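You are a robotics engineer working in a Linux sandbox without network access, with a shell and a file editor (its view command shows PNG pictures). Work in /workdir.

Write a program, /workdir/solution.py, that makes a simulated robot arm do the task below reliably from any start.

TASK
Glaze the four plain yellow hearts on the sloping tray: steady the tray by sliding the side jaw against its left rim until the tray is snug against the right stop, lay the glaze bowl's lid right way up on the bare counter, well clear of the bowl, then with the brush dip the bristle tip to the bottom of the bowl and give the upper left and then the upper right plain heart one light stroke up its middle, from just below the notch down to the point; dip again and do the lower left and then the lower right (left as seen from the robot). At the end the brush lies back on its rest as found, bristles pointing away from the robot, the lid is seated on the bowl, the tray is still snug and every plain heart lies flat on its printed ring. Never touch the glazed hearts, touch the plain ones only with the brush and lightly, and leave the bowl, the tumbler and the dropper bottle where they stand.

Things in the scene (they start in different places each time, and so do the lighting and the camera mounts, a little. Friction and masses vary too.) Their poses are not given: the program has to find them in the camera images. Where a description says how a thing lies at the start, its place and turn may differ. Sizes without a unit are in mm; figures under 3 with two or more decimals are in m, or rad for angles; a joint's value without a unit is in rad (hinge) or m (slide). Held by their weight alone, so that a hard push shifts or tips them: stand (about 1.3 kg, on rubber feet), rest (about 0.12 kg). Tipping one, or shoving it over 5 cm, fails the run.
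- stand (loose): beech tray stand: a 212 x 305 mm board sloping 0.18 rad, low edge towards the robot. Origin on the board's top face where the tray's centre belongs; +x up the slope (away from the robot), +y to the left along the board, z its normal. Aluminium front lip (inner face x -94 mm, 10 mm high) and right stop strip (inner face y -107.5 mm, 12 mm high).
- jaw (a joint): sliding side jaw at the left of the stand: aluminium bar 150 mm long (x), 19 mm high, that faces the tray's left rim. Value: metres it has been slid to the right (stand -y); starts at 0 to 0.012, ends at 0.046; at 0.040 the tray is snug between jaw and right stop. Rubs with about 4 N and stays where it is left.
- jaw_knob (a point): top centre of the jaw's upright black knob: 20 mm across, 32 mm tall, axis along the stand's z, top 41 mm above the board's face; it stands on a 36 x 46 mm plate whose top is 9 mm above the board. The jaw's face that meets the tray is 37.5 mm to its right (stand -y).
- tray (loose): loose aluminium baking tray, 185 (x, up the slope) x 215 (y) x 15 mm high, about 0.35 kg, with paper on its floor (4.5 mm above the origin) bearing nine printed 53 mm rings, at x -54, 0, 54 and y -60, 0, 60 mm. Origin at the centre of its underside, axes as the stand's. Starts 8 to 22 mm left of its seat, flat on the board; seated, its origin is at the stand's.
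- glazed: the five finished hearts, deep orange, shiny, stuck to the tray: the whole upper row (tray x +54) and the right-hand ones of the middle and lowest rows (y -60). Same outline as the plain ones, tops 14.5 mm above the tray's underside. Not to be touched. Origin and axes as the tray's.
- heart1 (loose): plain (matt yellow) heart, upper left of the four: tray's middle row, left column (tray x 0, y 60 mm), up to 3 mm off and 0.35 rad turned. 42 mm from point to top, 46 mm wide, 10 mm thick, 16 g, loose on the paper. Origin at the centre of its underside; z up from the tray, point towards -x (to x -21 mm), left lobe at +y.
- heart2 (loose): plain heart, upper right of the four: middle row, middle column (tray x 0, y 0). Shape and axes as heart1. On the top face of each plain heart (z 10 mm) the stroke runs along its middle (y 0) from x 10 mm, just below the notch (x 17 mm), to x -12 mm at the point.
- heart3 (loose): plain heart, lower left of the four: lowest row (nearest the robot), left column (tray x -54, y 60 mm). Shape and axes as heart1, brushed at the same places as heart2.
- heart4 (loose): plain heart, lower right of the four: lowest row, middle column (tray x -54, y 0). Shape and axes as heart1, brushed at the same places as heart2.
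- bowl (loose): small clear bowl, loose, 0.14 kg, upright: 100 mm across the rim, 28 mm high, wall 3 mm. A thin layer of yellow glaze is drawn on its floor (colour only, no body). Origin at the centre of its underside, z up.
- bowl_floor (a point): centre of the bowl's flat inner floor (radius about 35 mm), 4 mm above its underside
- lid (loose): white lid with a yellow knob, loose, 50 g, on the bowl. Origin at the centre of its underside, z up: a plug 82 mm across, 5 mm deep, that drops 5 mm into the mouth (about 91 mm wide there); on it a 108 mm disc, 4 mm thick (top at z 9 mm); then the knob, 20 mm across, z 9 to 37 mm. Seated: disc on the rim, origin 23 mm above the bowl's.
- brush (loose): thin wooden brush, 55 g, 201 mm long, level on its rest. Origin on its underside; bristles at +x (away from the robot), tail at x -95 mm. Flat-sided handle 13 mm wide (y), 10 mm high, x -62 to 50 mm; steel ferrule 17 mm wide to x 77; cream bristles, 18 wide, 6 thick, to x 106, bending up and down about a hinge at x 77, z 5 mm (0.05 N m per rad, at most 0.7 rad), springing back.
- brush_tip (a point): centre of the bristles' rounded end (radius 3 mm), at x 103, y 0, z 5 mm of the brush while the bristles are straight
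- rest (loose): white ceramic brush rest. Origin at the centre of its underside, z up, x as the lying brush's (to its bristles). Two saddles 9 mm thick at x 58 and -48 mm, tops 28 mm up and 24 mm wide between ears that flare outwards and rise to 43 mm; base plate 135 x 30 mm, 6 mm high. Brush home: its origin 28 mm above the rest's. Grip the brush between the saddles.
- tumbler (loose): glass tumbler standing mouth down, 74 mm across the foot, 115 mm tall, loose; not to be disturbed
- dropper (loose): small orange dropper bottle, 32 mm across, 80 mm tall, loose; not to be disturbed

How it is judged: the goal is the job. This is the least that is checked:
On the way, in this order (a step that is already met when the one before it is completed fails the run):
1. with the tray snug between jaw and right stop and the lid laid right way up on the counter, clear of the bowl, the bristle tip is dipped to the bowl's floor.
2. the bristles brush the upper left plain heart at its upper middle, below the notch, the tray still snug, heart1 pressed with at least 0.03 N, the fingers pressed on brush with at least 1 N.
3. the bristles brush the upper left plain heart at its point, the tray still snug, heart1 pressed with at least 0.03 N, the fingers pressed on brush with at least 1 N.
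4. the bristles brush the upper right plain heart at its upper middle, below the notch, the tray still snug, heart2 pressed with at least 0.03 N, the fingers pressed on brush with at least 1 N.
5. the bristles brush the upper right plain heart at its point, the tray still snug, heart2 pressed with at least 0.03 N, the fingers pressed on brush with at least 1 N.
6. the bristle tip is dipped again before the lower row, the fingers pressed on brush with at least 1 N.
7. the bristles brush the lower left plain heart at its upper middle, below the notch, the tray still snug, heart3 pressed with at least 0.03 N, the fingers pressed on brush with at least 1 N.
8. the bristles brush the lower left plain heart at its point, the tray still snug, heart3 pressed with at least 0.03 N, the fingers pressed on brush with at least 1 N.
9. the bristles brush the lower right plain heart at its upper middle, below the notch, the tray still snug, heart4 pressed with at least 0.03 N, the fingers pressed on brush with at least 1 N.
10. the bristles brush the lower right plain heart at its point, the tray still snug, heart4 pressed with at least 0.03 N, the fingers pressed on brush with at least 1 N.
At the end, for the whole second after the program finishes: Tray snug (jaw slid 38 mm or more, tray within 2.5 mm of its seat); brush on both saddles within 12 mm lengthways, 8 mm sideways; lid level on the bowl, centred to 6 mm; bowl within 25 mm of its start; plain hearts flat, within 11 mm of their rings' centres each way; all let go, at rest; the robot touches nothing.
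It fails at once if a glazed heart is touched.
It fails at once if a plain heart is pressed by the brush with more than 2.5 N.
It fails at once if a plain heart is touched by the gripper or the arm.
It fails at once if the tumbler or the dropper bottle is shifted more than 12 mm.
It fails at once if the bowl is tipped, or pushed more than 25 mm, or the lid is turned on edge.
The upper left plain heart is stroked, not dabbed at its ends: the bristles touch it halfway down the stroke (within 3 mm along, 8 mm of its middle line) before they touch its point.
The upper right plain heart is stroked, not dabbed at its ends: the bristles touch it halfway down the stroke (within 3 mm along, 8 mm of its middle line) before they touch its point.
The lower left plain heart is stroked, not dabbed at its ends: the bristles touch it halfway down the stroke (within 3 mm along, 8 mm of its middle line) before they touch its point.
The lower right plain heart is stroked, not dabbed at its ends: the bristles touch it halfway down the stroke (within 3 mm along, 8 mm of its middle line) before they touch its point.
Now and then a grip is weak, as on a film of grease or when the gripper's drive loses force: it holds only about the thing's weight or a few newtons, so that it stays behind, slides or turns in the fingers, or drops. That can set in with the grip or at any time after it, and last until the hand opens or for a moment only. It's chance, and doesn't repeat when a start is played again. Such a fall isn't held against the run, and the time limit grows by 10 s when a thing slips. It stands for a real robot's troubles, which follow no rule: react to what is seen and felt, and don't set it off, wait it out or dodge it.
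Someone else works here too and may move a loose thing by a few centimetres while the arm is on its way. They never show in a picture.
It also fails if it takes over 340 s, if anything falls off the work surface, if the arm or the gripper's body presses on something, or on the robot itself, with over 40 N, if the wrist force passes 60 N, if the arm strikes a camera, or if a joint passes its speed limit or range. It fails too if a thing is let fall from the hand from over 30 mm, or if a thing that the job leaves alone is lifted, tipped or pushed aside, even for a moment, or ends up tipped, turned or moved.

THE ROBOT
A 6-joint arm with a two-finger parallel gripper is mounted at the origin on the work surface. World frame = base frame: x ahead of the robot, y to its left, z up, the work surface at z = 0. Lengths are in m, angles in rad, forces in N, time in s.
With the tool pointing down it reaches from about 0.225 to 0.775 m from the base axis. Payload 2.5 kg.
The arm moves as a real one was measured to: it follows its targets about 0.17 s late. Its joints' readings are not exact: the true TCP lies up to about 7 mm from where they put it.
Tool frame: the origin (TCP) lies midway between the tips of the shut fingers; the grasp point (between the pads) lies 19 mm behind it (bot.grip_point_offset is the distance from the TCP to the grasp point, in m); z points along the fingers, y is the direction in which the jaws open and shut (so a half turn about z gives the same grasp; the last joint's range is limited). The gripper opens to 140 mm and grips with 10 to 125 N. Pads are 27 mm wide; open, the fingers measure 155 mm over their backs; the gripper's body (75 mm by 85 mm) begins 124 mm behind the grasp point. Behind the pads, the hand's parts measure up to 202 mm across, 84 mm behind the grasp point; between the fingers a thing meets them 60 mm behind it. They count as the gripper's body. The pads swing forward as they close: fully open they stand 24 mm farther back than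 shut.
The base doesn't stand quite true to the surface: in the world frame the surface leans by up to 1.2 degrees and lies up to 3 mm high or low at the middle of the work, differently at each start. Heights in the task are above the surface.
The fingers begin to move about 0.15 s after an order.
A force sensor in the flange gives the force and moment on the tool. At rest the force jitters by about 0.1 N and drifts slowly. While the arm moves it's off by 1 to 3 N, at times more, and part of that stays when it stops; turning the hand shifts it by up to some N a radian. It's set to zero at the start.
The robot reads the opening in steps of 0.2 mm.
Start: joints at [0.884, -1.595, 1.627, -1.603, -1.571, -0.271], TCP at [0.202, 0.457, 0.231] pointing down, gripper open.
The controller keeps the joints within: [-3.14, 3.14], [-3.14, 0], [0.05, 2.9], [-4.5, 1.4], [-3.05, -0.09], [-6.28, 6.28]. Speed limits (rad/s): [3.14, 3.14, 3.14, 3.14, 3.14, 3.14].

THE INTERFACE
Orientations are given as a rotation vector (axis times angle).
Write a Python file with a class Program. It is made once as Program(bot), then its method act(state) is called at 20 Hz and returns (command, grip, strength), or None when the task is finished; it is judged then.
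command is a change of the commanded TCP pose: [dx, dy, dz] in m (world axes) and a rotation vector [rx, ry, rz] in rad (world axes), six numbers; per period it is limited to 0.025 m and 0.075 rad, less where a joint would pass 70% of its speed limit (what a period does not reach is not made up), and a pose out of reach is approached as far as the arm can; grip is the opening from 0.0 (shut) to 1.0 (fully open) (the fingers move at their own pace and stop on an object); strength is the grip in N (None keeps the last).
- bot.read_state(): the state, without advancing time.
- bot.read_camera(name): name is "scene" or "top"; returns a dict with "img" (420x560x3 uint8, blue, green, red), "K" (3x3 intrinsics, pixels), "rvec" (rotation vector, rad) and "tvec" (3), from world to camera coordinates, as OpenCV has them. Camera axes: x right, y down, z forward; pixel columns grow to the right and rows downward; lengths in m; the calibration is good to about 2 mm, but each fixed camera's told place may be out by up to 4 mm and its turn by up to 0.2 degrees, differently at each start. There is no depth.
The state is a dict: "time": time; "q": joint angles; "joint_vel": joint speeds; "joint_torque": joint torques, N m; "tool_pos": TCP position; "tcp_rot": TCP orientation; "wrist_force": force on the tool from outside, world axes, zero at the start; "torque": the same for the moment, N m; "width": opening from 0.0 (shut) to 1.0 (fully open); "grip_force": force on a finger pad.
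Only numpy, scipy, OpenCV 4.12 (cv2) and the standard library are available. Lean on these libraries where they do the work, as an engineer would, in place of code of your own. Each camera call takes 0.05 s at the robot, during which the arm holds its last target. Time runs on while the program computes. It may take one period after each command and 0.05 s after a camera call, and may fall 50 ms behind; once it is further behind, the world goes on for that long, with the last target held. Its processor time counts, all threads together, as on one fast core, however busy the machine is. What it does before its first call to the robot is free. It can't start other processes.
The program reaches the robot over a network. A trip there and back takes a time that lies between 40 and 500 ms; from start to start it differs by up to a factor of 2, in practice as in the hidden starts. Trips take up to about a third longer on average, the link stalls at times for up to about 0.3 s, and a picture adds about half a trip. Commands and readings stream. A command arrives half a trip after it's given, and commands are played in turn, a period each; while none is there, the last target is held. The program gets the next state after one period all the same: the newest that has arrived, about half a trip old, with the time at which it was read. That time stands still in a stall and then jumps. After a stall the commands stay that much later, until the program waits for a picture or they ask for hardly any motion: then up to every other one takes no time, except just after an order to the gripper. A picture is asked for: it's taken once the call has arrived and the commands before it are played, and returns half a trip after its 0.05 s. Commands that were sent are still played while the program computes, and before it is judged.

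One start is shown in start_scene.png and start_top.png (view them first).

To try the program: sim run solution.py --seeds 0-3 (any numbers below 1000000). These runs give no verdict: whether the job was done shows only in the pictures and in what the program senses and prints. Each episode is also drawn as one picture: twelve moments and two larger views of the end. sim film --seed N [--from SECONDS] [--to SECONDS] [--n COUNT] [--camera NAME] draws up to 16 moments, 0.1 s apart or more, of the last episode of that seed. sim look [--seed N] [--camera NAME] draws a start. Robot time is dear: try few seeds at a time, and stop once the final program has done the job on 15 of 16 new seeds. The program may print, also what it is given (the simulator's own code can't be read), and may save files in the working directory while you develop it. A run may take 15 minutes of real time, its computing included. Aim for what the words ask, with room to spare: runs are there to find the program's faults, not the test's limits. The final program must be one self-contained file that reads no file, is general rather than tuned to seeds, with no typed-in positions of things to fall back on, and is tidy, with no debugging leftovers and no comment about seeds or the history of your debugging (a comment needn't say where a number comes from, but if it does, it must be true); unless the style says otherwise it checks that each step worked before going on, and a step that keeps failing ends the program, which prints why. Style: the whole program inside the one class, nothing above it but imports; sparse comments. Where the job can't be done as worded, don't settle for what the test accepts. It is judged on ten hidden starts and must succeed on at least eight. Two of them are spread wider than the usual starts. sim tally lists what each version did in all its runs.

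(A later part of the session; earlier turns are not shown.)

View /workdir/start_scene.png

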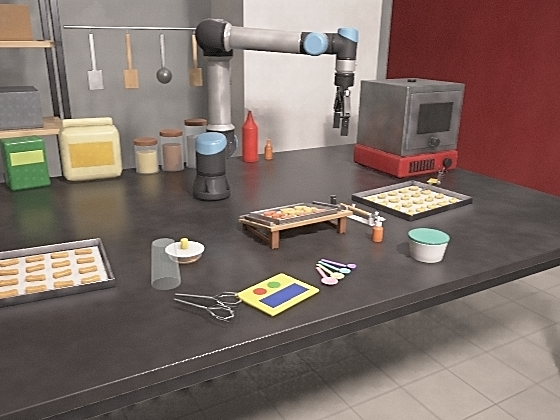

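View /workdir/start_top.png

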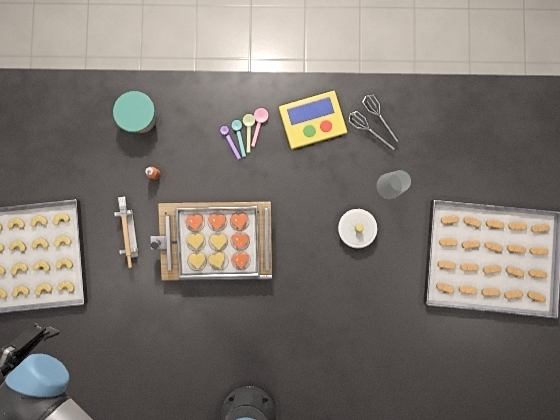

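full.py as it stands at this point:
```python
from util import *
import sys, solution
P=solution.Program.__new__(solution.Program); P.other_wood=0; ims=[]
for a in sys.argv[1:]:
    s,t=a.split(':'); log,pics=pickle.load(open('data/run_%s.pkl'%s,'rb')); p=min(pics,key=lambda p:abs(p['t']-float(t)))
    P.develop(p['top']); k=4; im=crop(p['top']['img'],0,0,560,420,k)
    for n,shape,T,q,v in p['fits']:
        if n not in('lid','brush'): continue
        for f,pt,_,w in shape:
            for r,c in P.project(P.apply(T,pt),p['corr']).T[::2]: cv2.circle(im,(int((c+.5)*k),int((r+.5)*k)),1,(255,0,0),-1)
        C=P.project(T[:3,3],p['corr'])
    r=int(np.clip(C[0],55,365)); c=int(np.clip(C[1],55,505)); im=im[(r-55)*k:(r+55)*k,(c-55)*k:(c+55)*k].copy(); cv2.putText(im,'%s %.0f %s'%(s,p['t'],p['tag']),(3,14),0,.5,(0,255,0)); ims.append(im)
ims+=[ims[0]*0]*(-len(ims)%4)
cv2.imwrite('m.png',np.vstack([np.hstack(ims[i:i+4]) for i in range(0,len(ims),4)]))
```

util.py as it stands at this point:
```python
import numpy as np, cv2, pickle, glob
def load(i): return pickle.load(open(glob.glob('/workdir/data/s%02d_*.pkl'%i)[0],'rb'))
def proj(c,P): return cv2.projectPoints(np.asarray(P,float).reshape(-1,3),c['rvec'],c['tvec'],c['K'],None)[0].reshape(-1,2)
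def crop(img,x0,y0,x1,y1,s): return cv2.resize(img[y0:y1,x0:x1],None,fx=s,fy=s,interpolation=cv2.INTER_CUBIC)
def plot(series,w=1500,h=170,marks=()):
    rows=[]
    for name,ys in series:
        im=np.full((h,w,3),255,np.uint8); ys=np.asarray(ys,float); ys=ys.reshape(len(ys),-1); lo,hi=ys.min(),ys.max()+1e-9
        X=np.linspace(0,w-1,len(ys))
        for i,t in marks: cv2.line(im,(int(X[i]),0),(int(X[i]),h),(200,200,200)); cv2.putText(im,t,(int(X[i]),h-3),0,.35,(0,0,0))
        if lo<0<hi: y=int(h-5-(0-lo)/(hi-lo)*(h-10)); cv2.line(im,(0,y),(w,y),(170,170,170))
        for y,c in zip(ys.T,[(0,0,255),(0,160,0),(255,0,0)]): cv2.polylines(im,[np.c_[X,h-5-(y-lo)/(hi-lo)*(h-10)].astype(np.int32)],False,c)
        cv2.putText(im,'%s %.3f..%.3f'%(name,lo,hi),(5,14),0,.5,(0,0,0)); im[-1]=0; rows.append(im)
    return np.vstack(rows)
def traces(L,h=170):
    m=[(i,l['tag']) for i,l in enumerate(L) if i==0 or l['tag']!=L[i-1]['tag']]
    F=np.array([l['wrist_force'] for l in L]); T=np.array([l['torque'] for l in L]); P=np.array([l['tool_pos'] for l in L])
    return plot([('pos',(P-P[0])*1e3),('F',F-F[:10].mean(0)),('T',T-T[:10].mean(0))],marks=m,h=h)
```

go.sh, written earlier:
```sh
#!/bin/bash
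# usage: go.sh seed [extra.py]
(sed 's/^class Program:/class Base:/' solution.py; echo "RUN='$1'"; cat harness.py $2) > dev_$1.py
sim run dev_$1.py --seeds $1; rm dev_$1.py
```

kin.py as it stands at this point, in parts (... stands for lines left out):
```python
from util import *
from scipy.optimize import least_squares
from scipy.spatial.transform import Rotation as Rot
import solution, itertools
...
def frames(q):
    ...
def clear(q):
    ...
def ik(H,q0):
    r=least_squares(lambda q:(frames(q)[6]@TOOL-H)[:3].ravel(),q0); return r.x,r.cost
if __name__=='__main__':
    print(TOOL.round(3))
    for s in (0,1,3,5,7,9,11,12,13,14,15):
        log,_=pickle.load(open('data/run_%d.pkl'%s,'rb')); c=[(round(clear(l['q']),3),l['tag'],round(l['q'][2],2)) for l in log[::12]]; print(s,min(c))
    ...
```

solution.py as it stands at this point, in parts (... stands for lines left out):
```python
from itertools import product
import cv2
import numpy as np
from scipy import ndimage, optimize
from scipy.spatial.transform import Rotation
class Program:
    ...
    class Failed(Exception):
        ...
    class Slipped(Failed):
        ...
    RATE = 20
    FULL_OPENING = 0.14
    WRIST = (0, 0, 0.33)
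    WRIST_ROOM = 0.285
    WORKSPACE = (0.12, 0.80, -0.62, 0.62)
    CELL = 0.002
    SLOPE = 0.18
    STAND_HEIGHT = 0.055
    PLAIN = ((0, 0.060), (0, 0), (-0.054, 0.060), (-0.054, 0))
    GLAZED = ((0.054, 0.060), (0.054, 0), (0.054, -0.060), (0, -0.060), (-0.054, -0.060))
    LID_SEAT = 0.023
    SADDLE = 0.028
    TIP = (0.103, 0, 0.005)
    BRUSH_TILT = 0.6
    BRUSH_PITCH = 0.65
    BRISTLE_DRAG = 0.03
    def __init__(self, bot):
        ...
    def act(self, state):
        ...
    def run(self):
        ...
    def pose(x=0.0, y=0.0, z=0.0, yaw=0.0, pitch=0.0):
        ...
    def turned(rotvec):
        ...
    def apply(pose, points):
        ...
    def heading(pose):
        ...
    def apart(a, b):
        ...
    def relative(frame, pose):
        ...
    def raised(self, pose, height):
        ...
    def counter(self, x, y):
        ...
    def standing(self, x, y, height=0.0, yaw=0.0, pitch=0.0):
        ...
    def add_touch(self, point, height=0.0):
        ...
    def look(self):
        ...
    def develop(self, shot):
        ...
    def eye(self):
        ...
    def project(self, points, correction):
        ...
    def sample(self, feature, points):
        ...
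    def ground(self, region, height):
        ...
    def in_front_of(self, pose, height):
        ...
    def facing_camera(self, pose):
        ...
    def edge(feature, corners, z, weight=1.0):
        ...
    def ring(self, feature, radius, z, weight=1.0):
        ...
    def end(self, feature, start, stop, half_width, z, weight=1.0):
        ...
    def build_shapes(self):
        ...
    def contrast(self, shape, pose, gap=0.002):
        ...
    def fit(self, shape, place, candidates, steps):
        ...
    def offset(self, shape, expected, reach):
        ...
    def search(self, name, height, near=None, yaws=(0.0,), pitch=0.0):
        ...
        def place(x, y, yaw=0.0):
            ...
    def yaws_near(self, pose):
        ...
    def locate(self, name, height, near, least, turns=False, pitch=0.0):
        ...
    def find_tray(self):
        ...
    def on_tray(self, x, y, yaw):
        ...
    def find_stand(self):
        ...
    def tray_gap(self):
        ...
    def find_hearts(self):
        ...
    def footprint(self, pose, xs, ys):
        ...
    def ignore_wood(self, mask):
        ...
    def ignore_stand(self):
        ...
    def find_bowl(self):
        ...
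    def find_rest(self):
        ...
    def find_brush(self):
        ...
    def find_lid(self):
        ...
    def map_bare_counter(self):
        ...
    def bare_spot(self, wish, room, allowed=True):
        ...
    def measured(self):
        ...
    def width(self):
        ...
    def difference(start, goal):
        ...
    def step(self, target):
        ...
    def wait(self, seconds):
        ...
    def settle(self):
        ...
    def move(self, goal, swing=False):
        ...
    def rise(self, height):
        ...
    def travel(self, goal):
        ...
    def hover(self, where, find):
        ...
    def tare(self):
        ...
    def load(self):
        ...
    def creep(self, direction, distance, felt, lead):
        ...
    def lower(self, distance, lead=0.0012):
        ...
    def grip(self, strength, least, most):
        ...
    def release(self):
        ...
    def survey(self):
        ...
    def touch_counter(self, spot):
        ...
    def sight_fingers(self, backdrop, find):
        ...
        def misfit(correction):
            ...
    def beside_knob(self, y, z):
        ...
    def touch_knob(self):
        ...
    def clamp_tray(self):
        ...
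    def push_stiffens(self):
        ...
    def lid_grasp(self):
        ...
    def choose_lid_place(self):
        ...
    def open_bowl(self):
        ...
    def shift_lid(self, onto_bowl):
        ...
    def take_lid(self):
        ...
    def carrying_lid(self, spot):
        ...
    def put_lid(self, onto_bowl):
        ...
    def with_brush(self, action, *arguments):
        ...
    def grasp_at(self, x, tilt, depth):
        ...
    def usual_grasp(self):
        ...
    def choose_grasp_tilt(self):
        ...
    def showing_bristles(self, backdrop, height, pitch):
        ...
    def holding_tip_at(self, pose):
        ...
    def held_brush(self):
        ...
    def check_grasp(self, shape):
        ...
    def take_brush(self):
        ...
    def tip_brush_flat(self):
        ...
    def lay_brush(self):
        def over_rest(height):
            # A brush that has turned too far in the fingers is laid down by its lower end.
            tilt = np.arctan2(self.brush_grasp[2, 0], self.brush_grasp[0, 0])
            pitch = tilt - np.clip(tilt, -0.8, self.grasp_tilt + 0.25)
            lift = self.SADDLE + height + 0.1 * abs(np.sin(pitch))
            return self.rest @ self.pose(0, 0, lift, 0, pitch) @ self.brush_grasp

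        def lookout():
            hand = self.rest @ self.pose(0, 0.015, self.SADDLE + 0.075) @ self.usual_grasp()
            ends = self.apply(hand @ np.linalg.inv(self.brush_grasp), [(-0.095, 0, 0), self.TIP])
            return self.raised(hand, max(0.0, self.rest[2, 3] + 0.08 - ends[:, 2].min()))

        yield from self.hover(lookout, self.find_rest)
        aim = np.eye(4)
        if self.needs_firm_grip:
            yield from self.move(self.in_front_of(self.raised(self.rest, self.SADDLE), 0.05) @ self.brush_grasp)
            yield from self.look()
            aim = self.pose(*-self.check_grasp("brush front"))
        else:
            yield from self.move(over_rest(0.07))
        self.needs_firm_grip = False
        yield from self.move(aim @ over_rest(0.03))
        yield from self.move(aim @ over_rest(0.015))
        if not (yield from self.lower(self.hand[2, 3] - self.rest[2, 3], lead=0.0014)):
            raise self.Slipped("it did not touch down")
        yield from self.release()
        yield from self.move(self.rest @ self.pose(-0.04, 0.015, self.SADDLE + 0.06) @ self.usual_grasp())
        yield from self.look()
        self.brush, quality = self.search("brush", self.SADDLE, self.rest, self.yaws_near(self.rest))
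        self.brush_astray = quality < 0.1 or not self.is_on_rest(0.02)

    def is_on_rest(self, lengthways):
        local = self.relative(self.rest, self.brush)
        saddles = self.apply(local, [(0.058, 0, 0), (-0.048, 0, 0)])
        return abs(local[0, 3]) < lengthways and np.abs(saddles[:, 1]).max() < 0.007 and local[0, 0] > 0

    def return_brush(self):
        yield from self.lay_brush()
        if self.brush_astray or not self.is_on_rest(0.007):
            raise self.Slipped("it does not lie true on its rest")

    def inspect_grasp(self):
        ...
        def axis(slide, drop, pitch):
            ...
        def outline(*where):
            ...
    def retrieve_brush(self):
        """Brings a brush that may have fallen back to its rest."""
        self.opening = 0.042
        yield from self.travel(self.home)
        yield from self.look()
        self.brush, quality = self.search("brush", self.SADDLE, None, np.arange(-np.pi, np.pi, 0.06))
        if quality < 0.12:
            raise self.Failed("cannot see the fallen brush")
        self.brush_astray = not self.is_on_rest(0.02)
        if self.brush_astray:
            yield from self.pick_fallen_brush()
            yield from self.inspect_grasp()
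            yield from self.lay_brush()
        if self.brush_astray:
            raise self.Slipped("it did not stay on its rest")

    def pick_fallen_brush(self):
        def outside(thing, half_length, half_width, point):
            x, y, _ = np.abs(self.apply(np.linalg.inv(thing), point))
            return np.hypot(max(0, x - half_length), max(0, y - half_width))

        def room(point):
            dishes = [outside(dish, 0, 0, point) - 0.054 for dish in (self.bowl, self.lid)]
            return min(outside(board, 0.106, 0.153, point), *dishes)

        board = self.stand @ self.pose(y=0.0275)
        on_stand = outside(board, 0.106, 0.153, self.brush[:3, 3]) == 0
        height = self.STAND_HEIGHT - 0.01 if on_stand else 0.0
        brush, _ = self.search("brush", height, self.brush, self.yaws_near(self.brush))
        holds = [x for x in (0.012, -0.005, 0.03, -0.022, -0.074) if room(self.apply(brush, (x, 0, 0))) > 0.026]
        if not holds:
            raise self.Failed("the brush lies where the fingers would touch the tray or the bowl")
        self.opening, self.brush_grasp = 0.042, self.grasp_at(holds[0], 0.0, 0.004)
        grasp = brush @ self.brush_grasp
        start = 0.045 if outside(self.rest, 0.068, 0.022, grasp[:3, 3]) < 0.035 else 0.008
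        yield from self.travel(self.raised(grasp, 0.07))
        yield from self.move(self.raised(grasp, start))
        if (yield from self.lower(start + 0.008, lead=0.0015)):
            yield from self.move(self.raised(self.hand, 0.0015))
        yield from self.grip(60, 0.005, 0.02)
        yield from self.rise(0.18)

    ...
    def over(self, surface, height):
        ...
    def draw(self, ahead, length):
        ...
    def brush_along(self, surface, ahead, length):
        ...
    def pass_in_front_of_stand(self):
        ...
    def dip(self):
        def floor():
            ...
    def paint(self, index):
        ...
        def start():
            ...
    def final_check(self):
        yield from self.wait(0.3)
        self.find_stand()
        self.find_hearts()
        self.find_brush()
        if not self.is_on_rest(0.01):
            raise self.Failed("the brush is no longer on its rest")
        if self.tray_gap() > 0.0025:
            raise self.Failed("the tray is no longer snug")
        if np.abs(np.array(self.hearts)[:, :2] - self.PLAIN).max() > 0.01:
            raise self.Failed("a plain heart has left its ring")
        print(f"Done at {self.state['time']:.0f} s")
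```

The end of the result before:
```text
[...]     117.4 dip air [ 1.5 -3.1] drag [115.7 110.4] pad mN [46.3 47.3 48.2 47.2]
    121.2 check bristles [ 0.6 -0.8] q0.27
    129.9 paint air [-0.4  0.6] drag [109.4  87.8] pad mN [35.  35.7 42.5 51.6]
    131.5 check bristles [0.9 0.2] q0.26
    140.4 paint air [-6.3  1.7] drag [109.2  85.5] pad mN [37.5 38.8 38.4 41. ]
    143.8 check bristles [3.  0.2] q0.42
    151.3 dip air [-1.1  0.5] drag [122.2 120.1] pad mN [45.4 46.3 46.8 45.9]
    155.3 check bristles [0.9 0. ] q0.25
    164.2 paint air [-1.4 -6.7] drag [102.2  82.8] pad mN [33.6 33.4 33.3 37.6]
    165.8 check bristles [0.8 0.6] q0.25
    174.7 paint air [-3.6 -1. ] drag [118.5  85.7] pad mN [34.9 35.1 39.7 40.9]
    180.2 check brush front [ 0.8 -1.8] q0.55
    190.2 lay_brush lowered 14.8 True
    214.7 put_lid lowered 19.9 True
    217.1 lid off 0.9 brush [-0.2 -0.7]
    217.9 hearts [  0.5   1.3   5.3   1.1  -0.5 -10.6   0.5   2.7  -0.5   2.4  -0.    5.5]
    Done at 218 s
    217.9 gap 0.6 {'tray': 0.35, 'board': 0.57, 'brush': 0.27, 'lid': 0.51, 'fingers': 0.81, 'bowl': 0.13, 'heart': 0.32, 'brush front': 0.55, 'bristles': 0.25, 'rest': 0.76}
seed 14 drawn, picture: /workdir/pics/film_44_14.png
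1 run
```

```bash
cd /workdir; python3 full.py 2:108 2:140 2:170 2:200; python3 -c "
from util import *
log,pics=pickle.load(open('data/run_2.pkl','rb'))
print([(round(l['width']*140,1),round(l['grip_force'],1)) for l in log if 131<l['time']<134][::3])
im=cv2.imread('m.png'); cv2.imwrite('m.png',cv2.resize(im[:,:880],None,fx=1.8,fy=1.8))"
```

View /workdir/m.png

View /workdir/pics/film_45_2.png

```text
[(42.1, 0.0), (42.1, 0.0), (42.1, 0.0), (42.1, 0.7), (42.1, 6.3), (42.1, 11.2), (42.1, 14.6), (42.1, 0.0), (32.1, 0.3), (25.8, 60.3), (25.8, 60.2), (25.8, 60.2), (25.8, 60.2), (25.8, 60.2), (25.8, 60.2), (39.7, 0.0), (42.1, 0.0), (42.1, 0.0), (42.1, 0.0), (42.1, 0.0)]
```

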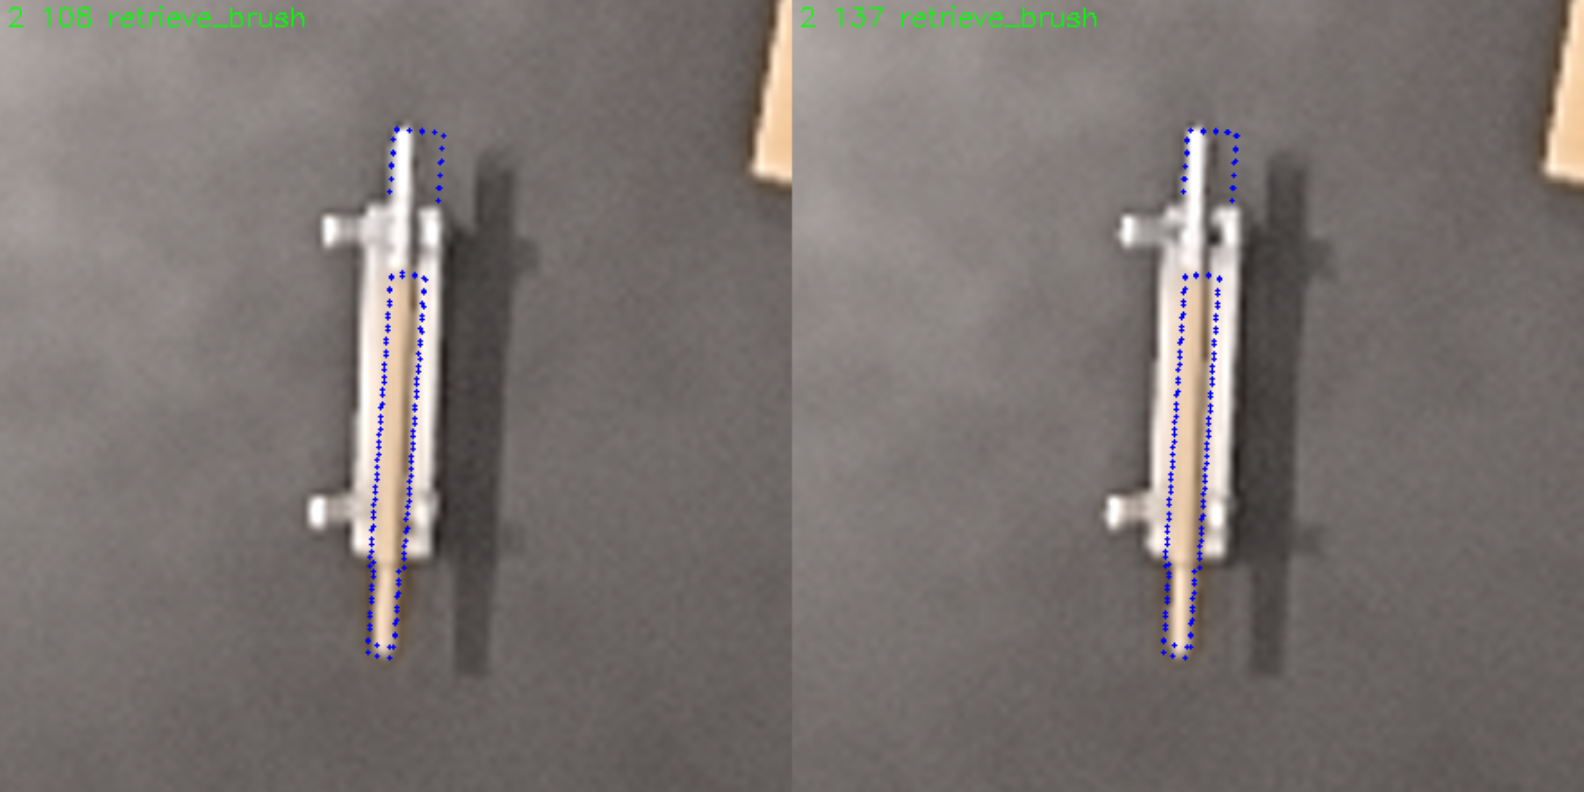

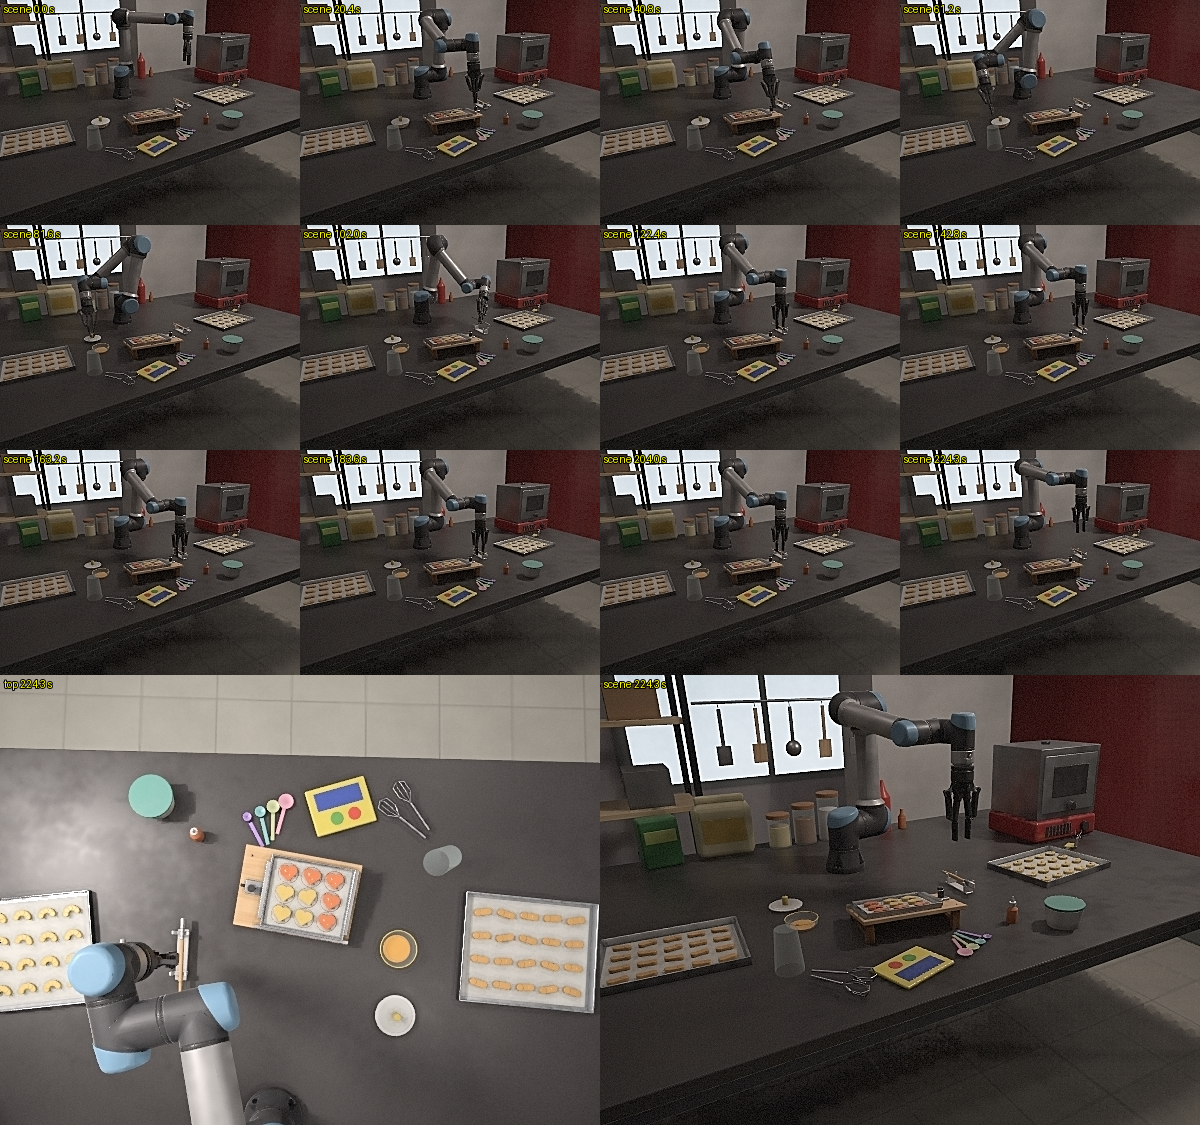

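```bash
cd /workdir; python3 - <<'E'
s=open('solution.py').read()
def rep(a,b):
    global s
    assert s.count(a)==1,(s.count(a),a); s=s.replace(a,b)
rep("def is_on_rest(self, lengthways):","def is_on_rest(self, lengthways=0.022, sideways=0.012):")
rep("np.abs(saddles[:, 1]).max() < 0.007","np.abs(saddles[:, 1]).max() < sideways")
s=s.replace("self.is_on_rest(0.02)","self.is_on_rest()")
rep("self.is_on_rest(0.007)","self.is_on_rest(0.007, 0.006)"); rep("self.is_on_rest(0.01)","self.is_on_rest(0.01, 0.008)")
rep('''        start = 0.045 if outside(self.rest, 0.068, 0.022, grasp[:3, 3]) < 0.035 else 0.008
''','''        from_rest = outside(self.rest, 0.068, 0.015, grasp[:3, 3])
        start, stop = 0.045 if from_rest < 0.04 else 0.008, 0.008 if from_rest == 0 else -0.008
''')
rep("self.lower(start + 0.008, lead","self.lower(start - stop, lead")
open('solution.py','w').write(s)
E
./go.sh 2 drop_2.py | grep -v 'check b'
```

```text
seed 2: ran (294.36 s, 4.53 s of it while the program computed)
  peaks (forces smoothed over 0.04 s; joint_speed as a share of its limit): {'wrist_N': 23.72, 'joint_speed': 0.54}
  printed:
     12.8 touch_counter lowered 15.5 True
     16.0 corr [-1.  -0.5 -0.1  0. ] level [ 6.  -1.7  3.8]
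     29.8 touch_knob lowered 14.9 True
     46.0 gap -0.1 stand moved [-0.  0.]
     65.8 touch_counter lowered 29.0 True
     70.5 corr [-1.9 -1.1  8.7 -2.3] level [ 0.2  7.8 15.9]
     87.4 put_lid lowered 21.4 True
     95.7 hearts [ 0.7  0.5 -1.6  0.7 -0.6 19.8  0.6 -0.4 -5.  -0.2  2.4 -6.6]
    100.3 SIDE
    Brush: test
    127.6 pick_fallen_brush lowered 37.0 False
    131.5 grasp [ 10.9  -0.  -20.2] tilt -0.02
    144.6 lay_brush lowered 12.7 True
    148.9 hearts [ 0.9  0.3 -1.4  0.7 -0.5 17.3  0.5 -0.5 -4.6 -0.3  2.1 -6.2]
    Brush: it lay on its narrow side
    163.8 hearts [ 0.8  0.5 -1.2  0.8 -0.4 15.9  0.7 -0.1 -6.5 -0.1  2.1 -6.5]
    Brush: it lay on its narrow side
    178.5 hearts [ 0.9  0.3 -1.4  0.7 -0.5 15.9  0.6 -0.4 -4.9 -0.3  2.2 -7.1]
    195.3 dip air [-1.1 -2.9] drag [88.8 81.3] pad mN [45.6 47.2 47.3 48.9]
    207.7 paint air [ 7.  -2.1] drag [80.5 59.5] pad mN [-37.1 -39.2 -37.8 -32.4]
    217.8 paint air [-4.1 -0.5] drag [86.5 64.9] pad mN [-37.8 -39.7 -27.8 -29.2]
    228.1 dip air [-2.2  3.1] drag [82.4 78.5] pad mN [46.  47.6 47.1 49.1]
    240.4 paint air [-2.1 -1.7] drag [76.  53.9] pad mN [-37.1 -39.  -38.  -33.8]
    250.3 paint air [2.8 7.3] drag [75.7 54. ] pad mN [-38.1 -39.7 -38.1 -34.3]
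    265.0 lay_brush lowered 14.9 True
    289.5 put_lid lowered 20.3 True
    291.6 lid off 0.3 brush [ 0.8 -1. ]
    292.6 hearts [ 0.9  0.4 -1.6  0.8 -0.4 15.6  0.6 -0.5 -4.7 -0.1  2.1 -6.2]
    Done at 293 s
    292.6 gap 0.3 {'tray': 0.35, 'board': 0.6, 'brush': 0.15, 'lid': 0.49, 'fingers': 0.78, 'bowl': 0.14, 'heart': 0.32, 'brush front': 0.52, 'rest': 0.79, 'bristles': 0.23}
seed 2 drawn, picture: /workdir/pics/film_46_2.png
1 run
```

```bash
cd /workdir; python3 -c "
from util import *
ims=[]
for s in (0,1,3,4,5,6,7,10,11,12,13,14,15,2,9):
  log,pics=pickle.load(open('data/run_%d.pkl'%s,'rb')); a,b=[p['top']['img'].mean(2) for p in (pics[0],pics[-1])]
  im=np.dstack([a,b,b]).astype(np.uint8)[110:340,70:470].copy(); cv2.putText(im,str(s),(3,14),0,.5,(0,255,0)); ims.append(im)
ims.append(ims[0]*0)
cv2.imwrite('m.png',np.vstack([np.hstack(ims[i:i+4]) for i in range(0,16,4)]))"; sed -n '300,760p' solution.py
```

View /workdir/m.png

```text
    def ignore_wood(self, mask):
        """Stores the wood-coloured things under the mask, so that they are not taken for the brush."""
        self.other_wood = np.where(mask, self.view["wood"], self.other_wood)
        self.view["handle"] = np.maximum(self.view["wood"] - self.other_wood, 0)

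    def ignore_stand(self):
        self.ignore_wood(self.footprint(self.stand, (-0.115, 0.115), (-0.135, 0.19)))

    def find_bowl(self):
        self.bowl = self.locate("bowl", 0.0, self.bowl, 0.2)

    def find_rest(self):
        self.rest = self.locate("rest", 0.0, self.rest, 0.25, turns=True)

    def find_brush(self):
        self.brush = self.locate("brush", self.SADDLE, self.brush, 0.1, turns=True)

    def find_lid(self):
        """Finds the lid on the bowl, on the counter, or propped on the bowl's rim after a fall."""
        lid, quality = self.search("lid", self.LID_SEAT)
        if quality < 0.25:
            raise self.Failed("cannot see the lid")
        if self.bowl is not None:
            bowl, quality = self.search("bowl", 0.0, self.bowl)
            if quality > 0.25:
                self.bowl = bowl
        gap = 0.0 if self.bowl is None else self.apart(lid, self.bowl)
        height, lean = np.select([gap < 0.009, gap < 0.05], [self.LID_SEAT, 0.028]), np.eye(4)
        if 0.05 <= gap < 0.1:
            angle = np.arctan2(0.029, gap)
            height = 0.054 * np.sin(angle) - 0.003
            lean = self.turned(np.cross((0, 0, angle / gap), (lid - self.bowl)[:3, 3]))
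        expected = self.standing(*lid[:2, 3], height) @ lean
        shift, _ = self.offset(self.shapes["lid"], expected, 0.01)
        self.lid = self.pose(*shift) @ expected

    def map_bare_counter(self):
        self.cells = self.ground(self.WORKSPACE, 0.0)
        light = ndimage.gaussian_filter(self.sample("light", self.cells), 1.5)
        usual = cv2.medianBlur(np.clip(light * 100, 0, 255).astype(np.uint8), 61) / 100
        taken = (light - usual > 0.22) | (usual - light > 0.45) | (self.sample("tint", self.cells) > 0.5)
        self.clearance = ndimage.distance_transform_edt(~ndimage.binary_opening(taken)) * self.CELL

    def bare_spot(self, wish, room, allowed=True):
        """The bare place nearest to the wish, on the robot's side of the stand and within easy reach."""
        x, y = self.cells[..., 0], self.cells[..., 1]
        local = self.apply(np.linalg.inv(self.stand), self.cells)
        beside = np.max([-0.106 - local[..., 0], local[..., 1] - 0.2, -0.125 - local[..., 1]], axis=0)
        cramped = np.maximum(0, room - np.minimum(self.clearance, beside))
        cost = np.hypot(x - wish[0], y - wish[1]) + 20 * cramped
        cost[(np.hypot(x - 0.17, y) < self.WRIST_ROOM) | (x < 0.2) | (x > wish[0] + 0.06) | ~np.asarray(allowed)] = np.inf
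        best = np.unravel_index(cost.argmin(), cost.shape)
        if cramped[best] > 0.02 or np.isinf(cost[best]):
            raise self.Failed("no bare counter within reach")
        return self.cells[best][:2]

    # Motion

    def measured(self):
        flip = np.diag([1, -1, -1, 1])
        return self.pose(*self.state["tool_pos"]) @ self.turned(self.state["tcp_rot"]) @ flip

    def width(self):
        return self.state["width"] * self.FULL_OPENING

    @staticmethod
    def difference(start, goal):
        return np.r_[goal[:3, 3] - start[:3, 3], Rotation.from_matrix(goal[:3, :3] @ start[:3, :3].T).as_rotvec()]

    def step(self, target):
        command, self.hand = self.difference(self.hand, target), target
        periods = 1 + int(max(np.linalg.norm(command[:3]) / 0.024, np.linalg.norm(command[3:]) / 0.07))
        for _ in range(periods):
            yield command / periods, self.opening / self.FULL_OPENING, self.strength
        if self.held_width is not None and self.width() < self.held_width - 0.004:
            self.held_width, self.needs_firm_grip = None, False
            raise self.Slipped("it left the fingers")
        if self.needs_firm_grip and self.state["grip_force"] < 0.5 * self.strength:
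            raise self.Slipped("the grip went weak")

    def wait(self, seconds):
        for _ in range(round(seconds * self.RATE)):
            yield from self.step(self.hand)

    def settle(self):
        """Waits for the arm to arrive, making up for any motion that the controller left out."""
        goal = self.hand
        for _ in range(3):
            for _ in range(2 * self.RATE):
                error = np.abs(self.difference(self.measured(), goal))
                if error[:3].max() < 0.0004 and error[3:].max() < 0.003:
                    return
                yield from self.step(goal)
            if np.linalg.norm(self.state["wrist_force"]) > 15:
                yield from self.step(self.raised(self.measured(), 0.003))
                raise self.Slipped("the hand is blocked")
            self.hand = self.measured()
            yield from self.move(goal)
        raise self.Failed("the arm does not reach its target")

    def move(self, goal, swing=False):
        """Smooth move in a straight line, or with the wrist swinging round the base."""
        start, change = self.hand, self.difference(self.hand, goal)
        wrists = [complex(*self.apply(pose, self.WRIST)[:2]) for pose in (start, goal)]
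        sweep = np.log(wrists[1] / wrists[0])
        length = np.linalg.norm(change[:3])
        seconds = max(length / 0.25, 2.0 * length ** 0.5, np.linalg.norm(change[3:]) / 0.7, abs(sweep) / 0.6)
        for share in 0.5 - 0.5 * np.cos(np.linspace(0, np.pi, int(seconds * self.RATE) + 2)[1:]):
            target = self.turned(share * change[3:]) @ start
            target[:3, 3] = start[:3, 3] + share * change[:3]
            if swing:
                detour = wrists[0] * np.exp(share * sweep) - complex(*self.apply(target, self.WRIST)[:2])
                target[:2, 3] += detour.real, detour.imag
            yield from self.step(target)

    def rise(self, height):
        yield from self.move(self.raised(self.hand, max(0.0, height - self.hand[2, 3])))

    def travel(self, goal):
        if self.apart(self.hand, goal) > 0.1:
            height = 0.145 if self.held_width is None else 0.18
            yield from self.rise(height)
            yield from self.move(self.raised(goal, max(0.0, height - goal[2, 3])), swing=True)
        yield from self.move(goal)

    def hover(self, where, find):
        """Goes to where() and looks again, following the thing if it has been moved meanwhile."""
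        for _ in range(4):
            yield from self.travel(where())
            yield from self.look()
            find()
            if self.apart(where(), self.hand) < 0.008:
                return
        raise self.Failed("a thing keeps moving")

    def tare(self):
        yield from self.settle()
        yield from self.wait(0.5)
        self.zero = np.mean(self.wrenches[-8:], axis=0)

    def load(self):
        return (self.wrenches[-1] - self.zero)[:3]

    def creep(self, direction, distance, felt, lead):
        """Advances until felt(), never more than lead ahead of the last reading; True if it was felt."""
        direction = np.asarray(direction) / np.linalg.norm(direction)
        start, origin = self.hand, self.state["tool_pos"]
        sent, got, deadline = 0.0, 0.0, self.state["time"] + 2 + distance / lead
        while not felt():
            if got > distance - 0.0004 or self.state["time"] > deadline:
                return False
            sent += np.clip(min(got + lead, distance) - sent, 0, lead / 8)
            yield from self.step(self.pose(*direction * sent) @ start)
            got = (self.state["tool_pos"] - origin) @ direction
        self.contact = self.pose(*direction * got) @ start
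        yield from self.step(self.contact)
        return True

    def lower(self, distance, lead=0.0012):
        yield from self.tare()
        return (yield from self.creep((0, 0, -1), distance, lambda: self.load()[2] > 3, lead))

    def grip(self, strength, least, most):
        self.opening, self.strength = 0.0, strength
        for _ in range(int(2.5 * self.RATE)):
            if self.state["grip_force"] > 0.7 * strength:
                break
            yield from self.step(self.hand)
        yield from self.wait(0.4)
        if not least < self.width() < most or self.state["grip_force"] < 0.5 * strength:
            yield from self.release()
            raise self.Slipped("the fingers got no firm hold")
        self.held_width = self.width()

    def release(self):
        self.held_width, self.needs_firm_grip = None, False
        self.opening = 0.042
        for _ in range(3 * self.RATE):
            if self.width() > self.opening - 0.004:
                break
            yield from self.step(self.hand)
        yield from self.move(self.raised(self.hand, 0.045))

    # Calibration

    def survey(self):
        yield from self.look()
        self.find_stand()
        self.ignore_stand()
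        self.find_brush()
        self.ignore_wood(~self.footprint(self.brush, (-0.11, 0.11), (-0.03, 0.03)))
        self.find_lid()
        self.map_bare_counter()
        yield from self.touch_counter(self.bare_spot(self.apply(self.brush, (-0.07, -0.07, 0)), 0.06))
        yield from self.sight_fingers(lambda: self.tray @ self.pose(0.01, 0.04, 0, 0, -0.35), self.find_tray)

    def touch_counter(self, spot):
        yield from self.travel(self.standing(*spot, 0.028, pitch=-0.5))
        if not (yield from self.lower(0.048)):
            raise self.Failed("did not feel the counter")
        self.add_touch(self.apply(self.contact, (-0.0135, 0, 0)))
        yield from self.move(self.raised(self.hand, 0.02))

    def sight_fingers(self, backdrop, find):
        """Shows the shut fingertips to the camera before a bright thing and corrects the camera's pose."""
        for _ in range(3):
            yield from self.travel(self.facing_camera(self.in_front_of(backdrop(), 0.075)))
            yield from self.look()
            tip, eye = self.apply(self.hand, (0.0135, 0, 0)), self.eye()
            rays = self.apply(self.hand, list(product((-0.0135, 0.0135), (-0.0075, 0.0075), (0, 0.04)))) - eye
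            shadow = eye + rays * (tip[2] - eye[2]) / rays[:, 2:] - tip
            hull = cv2.convexHull(1000 * shadow[:, :2].astype(np.float32))[:, 0]
            feature, points, normals, weight = self.edge("light", np.vstack([hull, hull[:1]]), 0, -1)
            front = np.linalg.norm(points, axis=1) < 0.022
            shift, quality = self.offset([(feature, points[front], normals[front], weight)], self.pose(*tip), 0.016)
            if quality > 0.45:
                break
            find()
        else:
            raise self.Failed("cannot see the fingertips")
        self.sightings.append((tip, self.project(tip + (*shift, 0), self.correction)))

        def misfit(correction):
            errors = [(self.project(point, correction) - pixel) / 0.2 for point, pixel in self.sightings]
            return np.concatenate(errors + [correction / (0.008, 0.008, 0.007, 0.007)])
        self.correction = optimize.least_squares(misfit, self.correction).x

    # The tray

    def beside_knob(self, y, z):
        return self.stand @ self.pose(0.002, y, z, 0, -0.25)

    def touch_knob(self):
        for _ in range(3):
            yield from self.hover(lambda: self.beside_knob(0.19, 0.085), self.find_stand)
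            stand = self.stand
            yield from self.move(stand @ self.pose(0, 0.179, 0.057))
            felt = yield from self.lower(0.03, lead=0.001)
            yield from self.move(self.beside_knob(0.19, 0.085))
            yield from self.look()
            self.find_stand()
            if felt and self.apart(stand, self.stand) < 0.005:
                excess = self.relative(stand, self.contact)[2, 3] - 0.041
                board = self.apply(stand, (0, 0.179, 0)) + (0, 0, excess / np.cos(self.SLOPE))
                self.add_touch(board, self.STAND_HEIGHT)
                self.find_stand()
                return
        raise self.Failed("did not feel the jaw's knob")

    def clamp_tray(self):
        snug = 0.1625
        for _ in range(3):
            yield from self.move(self.beside_knob(0.21, 0.06))
            yield from self.move(self.beside_knob(0.21, 0.029))
            # Pushing slightly downwards keeps the stand's feet loaded.
            push = self.difference(self.beside_knob(0.21, 0.029), self.beside_knob(snug + 0.003, 0.024))[:3]
            yield from self.tare()
            if (yield from self.creep(push, np.linalg.norm(push), lambda: self.load() @ push < -0.7, 0.008)):
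                raise self.Failed("the jaw is blocked")
            yield from self.creep(push, 0.0055, self.push_stiffens(), 0.001)
            yield from self.move(self.pose(*0.008 * self.stand[:3, 1]) @ self.hand)
            yield from self.move(self.raised(self.hand, 0.06))
            yield from self.look()
            self.find_stand()
            if self.tray_gap() < 0.0018:
                return
            snug -= 0.001
        raise self.Failed("the tray does not come snug")

    def push_stiffens(self):
        sliding = np.mean(self.wrenches[-3:], axis=0)[3:] @ self.stand[:3, 0]
        return lambda: self.wrenches[-1][3:] @ self.stand[:3, 0] > sliding + 0.3

    # The lid

    def lid_grasp(self):
        return self.pose(yaw=self.heading(self.stand)) @ self.pose(0.003, 0, 0.0195, 0, -0.45)

    def choose_lid_place(self):
        in_stand = np.linalg.inv(self.stand)
        clear_path = self.apply(in_stand, self.cells)[..., 1] < max(-0.21, (in_stand @ self.lid)[1, 3])
        clear_of_bowl = np.linalg.norm(self.cells[..., :2] - self.lid[:2, 3], axis=2) > 0.18
        self.lid_place = self.bare_spot(self.lid[:2, 3] - (0.18, 0), 0.09, clear_path & clear_of_bowl)

    def open_bowl(self):
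        self.find_lid()
        self.choose_lid_place()
        yield from self.touch_counter(self.lid_place)
        yield from self.look()
        self.find_lid()
        yield from self.sight_fingers(
            lambda: self.lid @ self.pose(-0.005, 0.022, 0, self.heading(self.stand), -0.55), self.find_lid)
        self.find_stand()
        self.ignore_stand()
        self.find_lid()
        yield from self.shift_lid(onto_bowl=False)

    def shift_lid(self, onto_bowl):
        for _ in range(4):
            try:
                yield from self.take_lid()
                yield from self.put_lid(onto_bowl)
                yield from self.move(self.raised(self.hand, 0.03) @ self.pose(x=-0.03))
            except self.Slipped as why:
                print(f"Lid: {why}")
                yield from self.release()
                yield from self.move(self.raised(self.carrying_lid(self.lid_place), 0.06) @ self.pose(x=-0.04))
            yield from self.look()
            self.find_lid()
            gap = self.apart(self.lid, self.bowl)
            if gap < 0.004 if onto_bowl else gap > 0.15:
                return
        raise self.Failed("the lid does not get to its place")

    def take_lid(self):
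        self.opening = 0.05
        yield from self.hover(lambda: self.lid @ self.pose(z=0.05) @ self.lid_grasp(), self.find_lid)
        if self.bowl is None:
            self.bowl = self.standing(*self.lid[:2, 3])
            if np.linalg.norm(self.lid_place - self.bowl[:2, 3]) < 0.17:
                self.choose_lid_place()
        grasp = self.lid @ self.lid_grasp()
        if 0.009 < self.apart(self.lid, self.bowl) < 0.11:
            yield from self.move(self.lid @ self.pose(z=0.025) @ self.lid_grasp())
            yield from self.move(self.raised(grasp, 0.01))
            if (yield from self.lower(0.01)):
                yield from self.move(self.raised(self.hand, 0.004))
        else:
            yield from self.move(grasp)
            yield from self.settle()
        yield from self.grip(20, 0.014, 0.026)
        yield from self.move(self.carrying_lid(self.lid[:2, 3]))

    def carrying_lid(self, spot):
        return self.standing(*spot, self.LID_SEAT + 0.028) @ self.lid_grasp()

    def put_lid(self, onto_bowl):
        spot, height = self.lid_place, 0.0
        if onto_bowl:
            yield from self.move(self.carrying_lid(self.bowl[:2, 3] - 0.13 * self.hand[:2, 0]))
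            yield from self.look()
            self.find_bowl()
            shift, _ = self.offset(self.shapes["lid"], self.hand @ np.linalg.inv(self.lid_grasp()), 0.01)
            spot, height = self.bowl[:2, 3] - shift, self.LID_SEAT
        yield from self.move(self.carrying_lid(spot))
        yield from self.move(self.standing(*spot, height + 0.021) @ self.lid_grasp())
        if not (yield from self.lower(0.032, lead=0.0014)):
            raise self.Slipped("it did not touch down")
        yield from self.release()

    # The brush

    def with_brush(self, action, *arguments):
        """Runs the action with a firm, known grasp; after a slip, regrips from the rest and repeats it."""
        for _ in range(5):
            try:
                if self.held_width is not None and not self.needs_firm_grip:
                    yield from self.inspect_grasp()
                    yield from self.lay_brush()
                if self.held_width is None:
                    if self.brush_astray:
                        yield from self.retrieve_brush()
                    yield from self.take_brush()
                yield from action(*arguments)
                return
            except self.Slipped as why:
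                print(f"Brush: {why}")
                self.needs_firm_grip, self.brush_astray = False, True
                self.held_width, held_width = None, self.held_width
                yield from self.rise(0.18)
                self.held_width = held_width if self.width() > 0.005 else None
        raise self.Failed("the brush keeps slipping")

    def grasp_at(self, x, tilt, depth):
        return self.pose(x, 0, 0.005, 0, -tilt) @ self.pose(z=-depth)

    def usual_grasp(self):
        return self.grasp_at(0.012, self.grasp_tilt, 0.016)

    def choose_grasp_tilt(self):
        """Leans the hand less where its wrist would come too near the arm's own shoulder."""
        for self.grasp_tilt in np.arange(self.BRUSH_TILT, 0.25, -0.1):
            wrist = self.apply(self.brush @ self.usual_grasp(), self.WRIST)
            if np.hypot(*wrist[:2]) > self.WRIST_ROOM:
                return

    def showing_bristles(self, backdrop, height, pitch):
        pitch += self.grasp_tilt - self.BRUSH_TILT
        return self.holding_tip_at(self.in_front_of(backdrop, height) @ self.pose(pitch=pitch))

    def holding_tip_at(self, pose):
        return pose @ self.pose(*-np.array(self.TIP)) @ self.brush_grasp

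    def held_brush(self):
        return self.hand @ np.linalg.inv(self.brush_grasp)

    def check_grasp(self, shape):
        """Returns the small offset at which the held brush is seen; a larger one means it has slipped."""
        shift, quality = self.offset(self.shapes[shape], self.held_brush(), 0.006)
        if quality < 0.12 or np.linalg.norm(shift) > 0.0065:
            raise self.Slipped("it has moved in the fingers")
        return shift

    def take_brush(self):
        self.choose_grasp_tilt()
        self.opening, self.brush_grasp = 0.042, self.usual_grasp()
        yield from self.hover(lambda: self.brush @ self.pose(-0.04, 0.015, 0.06) @ self.brush_grasp, self.find_brush)
        self.find_stand()
        self.find_hearts()
        if self.rest is None:
            self.rest = self.raised(self.brush, -self.SADDLE)
        yield from self.move(self.raised(self.brush, 0.03) @ self.brush_grasp)
        yield from self.move(self.brush @ self.brush_grasp)
        yield from self.settle()
        yield from self.grip(50, 0.006, 0.017)
        self.needs_firm_grip = True
        yield from self.move(self.raised(self.hand, 0.02))
        if self.held_width < 0.0094:
            yield from self.tip_brush_flat()
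            raise self.Slipped("it lay on its narrow side")
        yield from self.move(self.in_front_of(self.brush, 0.07) @ self.brush_grasp)
        yield from self.look()
        self.check_grasp("brush front")

    def tip_brush_flat(self):
        """Lets go of the brush at a slant just over the saddles, the hand leaning away from the base."""
        slant = self.turned((-0.75 * np.sign(self.rest[1, 3]), 0, 0))
        hand = self.rest @ self.pose(z=self.SADDLE + 0.014) @ slant @ self.pose(z=-0.005) @ self.brush_grasp
        yield from self.move(self.raised(hand, 0.03))
        yield from self.move(hand)
        yield from self.settle()
        self.held_width, self.needs_firm_grip, self.opening = None, False, 0.026
        yield from self.wait(1.0)
        yield from self.move(self.hand @ self.pose(z=0.05))

    def lay_brush(self):
        def over_rest(height):
            # A brush that has turned too far in the fingers is laid down by its lower end.
            tilt = np.arctan2(self.brush_grasp[2, 0], self.brush_grasp[0, 0])
            pitch = tilt - np.clip(tilt, -0.8, self.grasp_tilt + 0.25)
            lift = self.SADDLE + height + 0.1 * abs(np.sin(pitch))
            return self.rest @ self.pose(0, 0, lift, 0, pitch) @ self.brush_grasp

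        def lookout():
            hand = self.rest @ self.pose(0, 0.015, self.SADDLE + 0.075) @ self.usual_grasp()
            ends = self.apply(hand @ np.linalg.inv(self.brush_grasp), [(-0.095, 0, 0), self.TIP])
            return self.raised(hand, max(0.0, self.rest[2, 3] + 0.08 - ends[:, 2].min()))

        yield from self.hover(lookout, self.find_rest)
        aim = np.eye(4)
        if self.needs_firm_grip:
            yield from self.move(self.in_front_of(self.raised(self.rest, self.SADDLE), 0.05) @ self.brush_grasp)
            yield from self.look()
            aim = self.pose(*-self.check_grasp("brush front"))
        else:
            yield from self.move(over_rest(0.07))
        self.needs_firm_grip = False
        yield from self.move(aim @ over_rest(0.03))
        yield from self.move(aim @ over_rest(0.015))
        if not (yield from self.lower(self.hand[2, 3] - self.rest[2, 3], lead=0.0014)):
            raise self.Slipped("it did not touch down")
```

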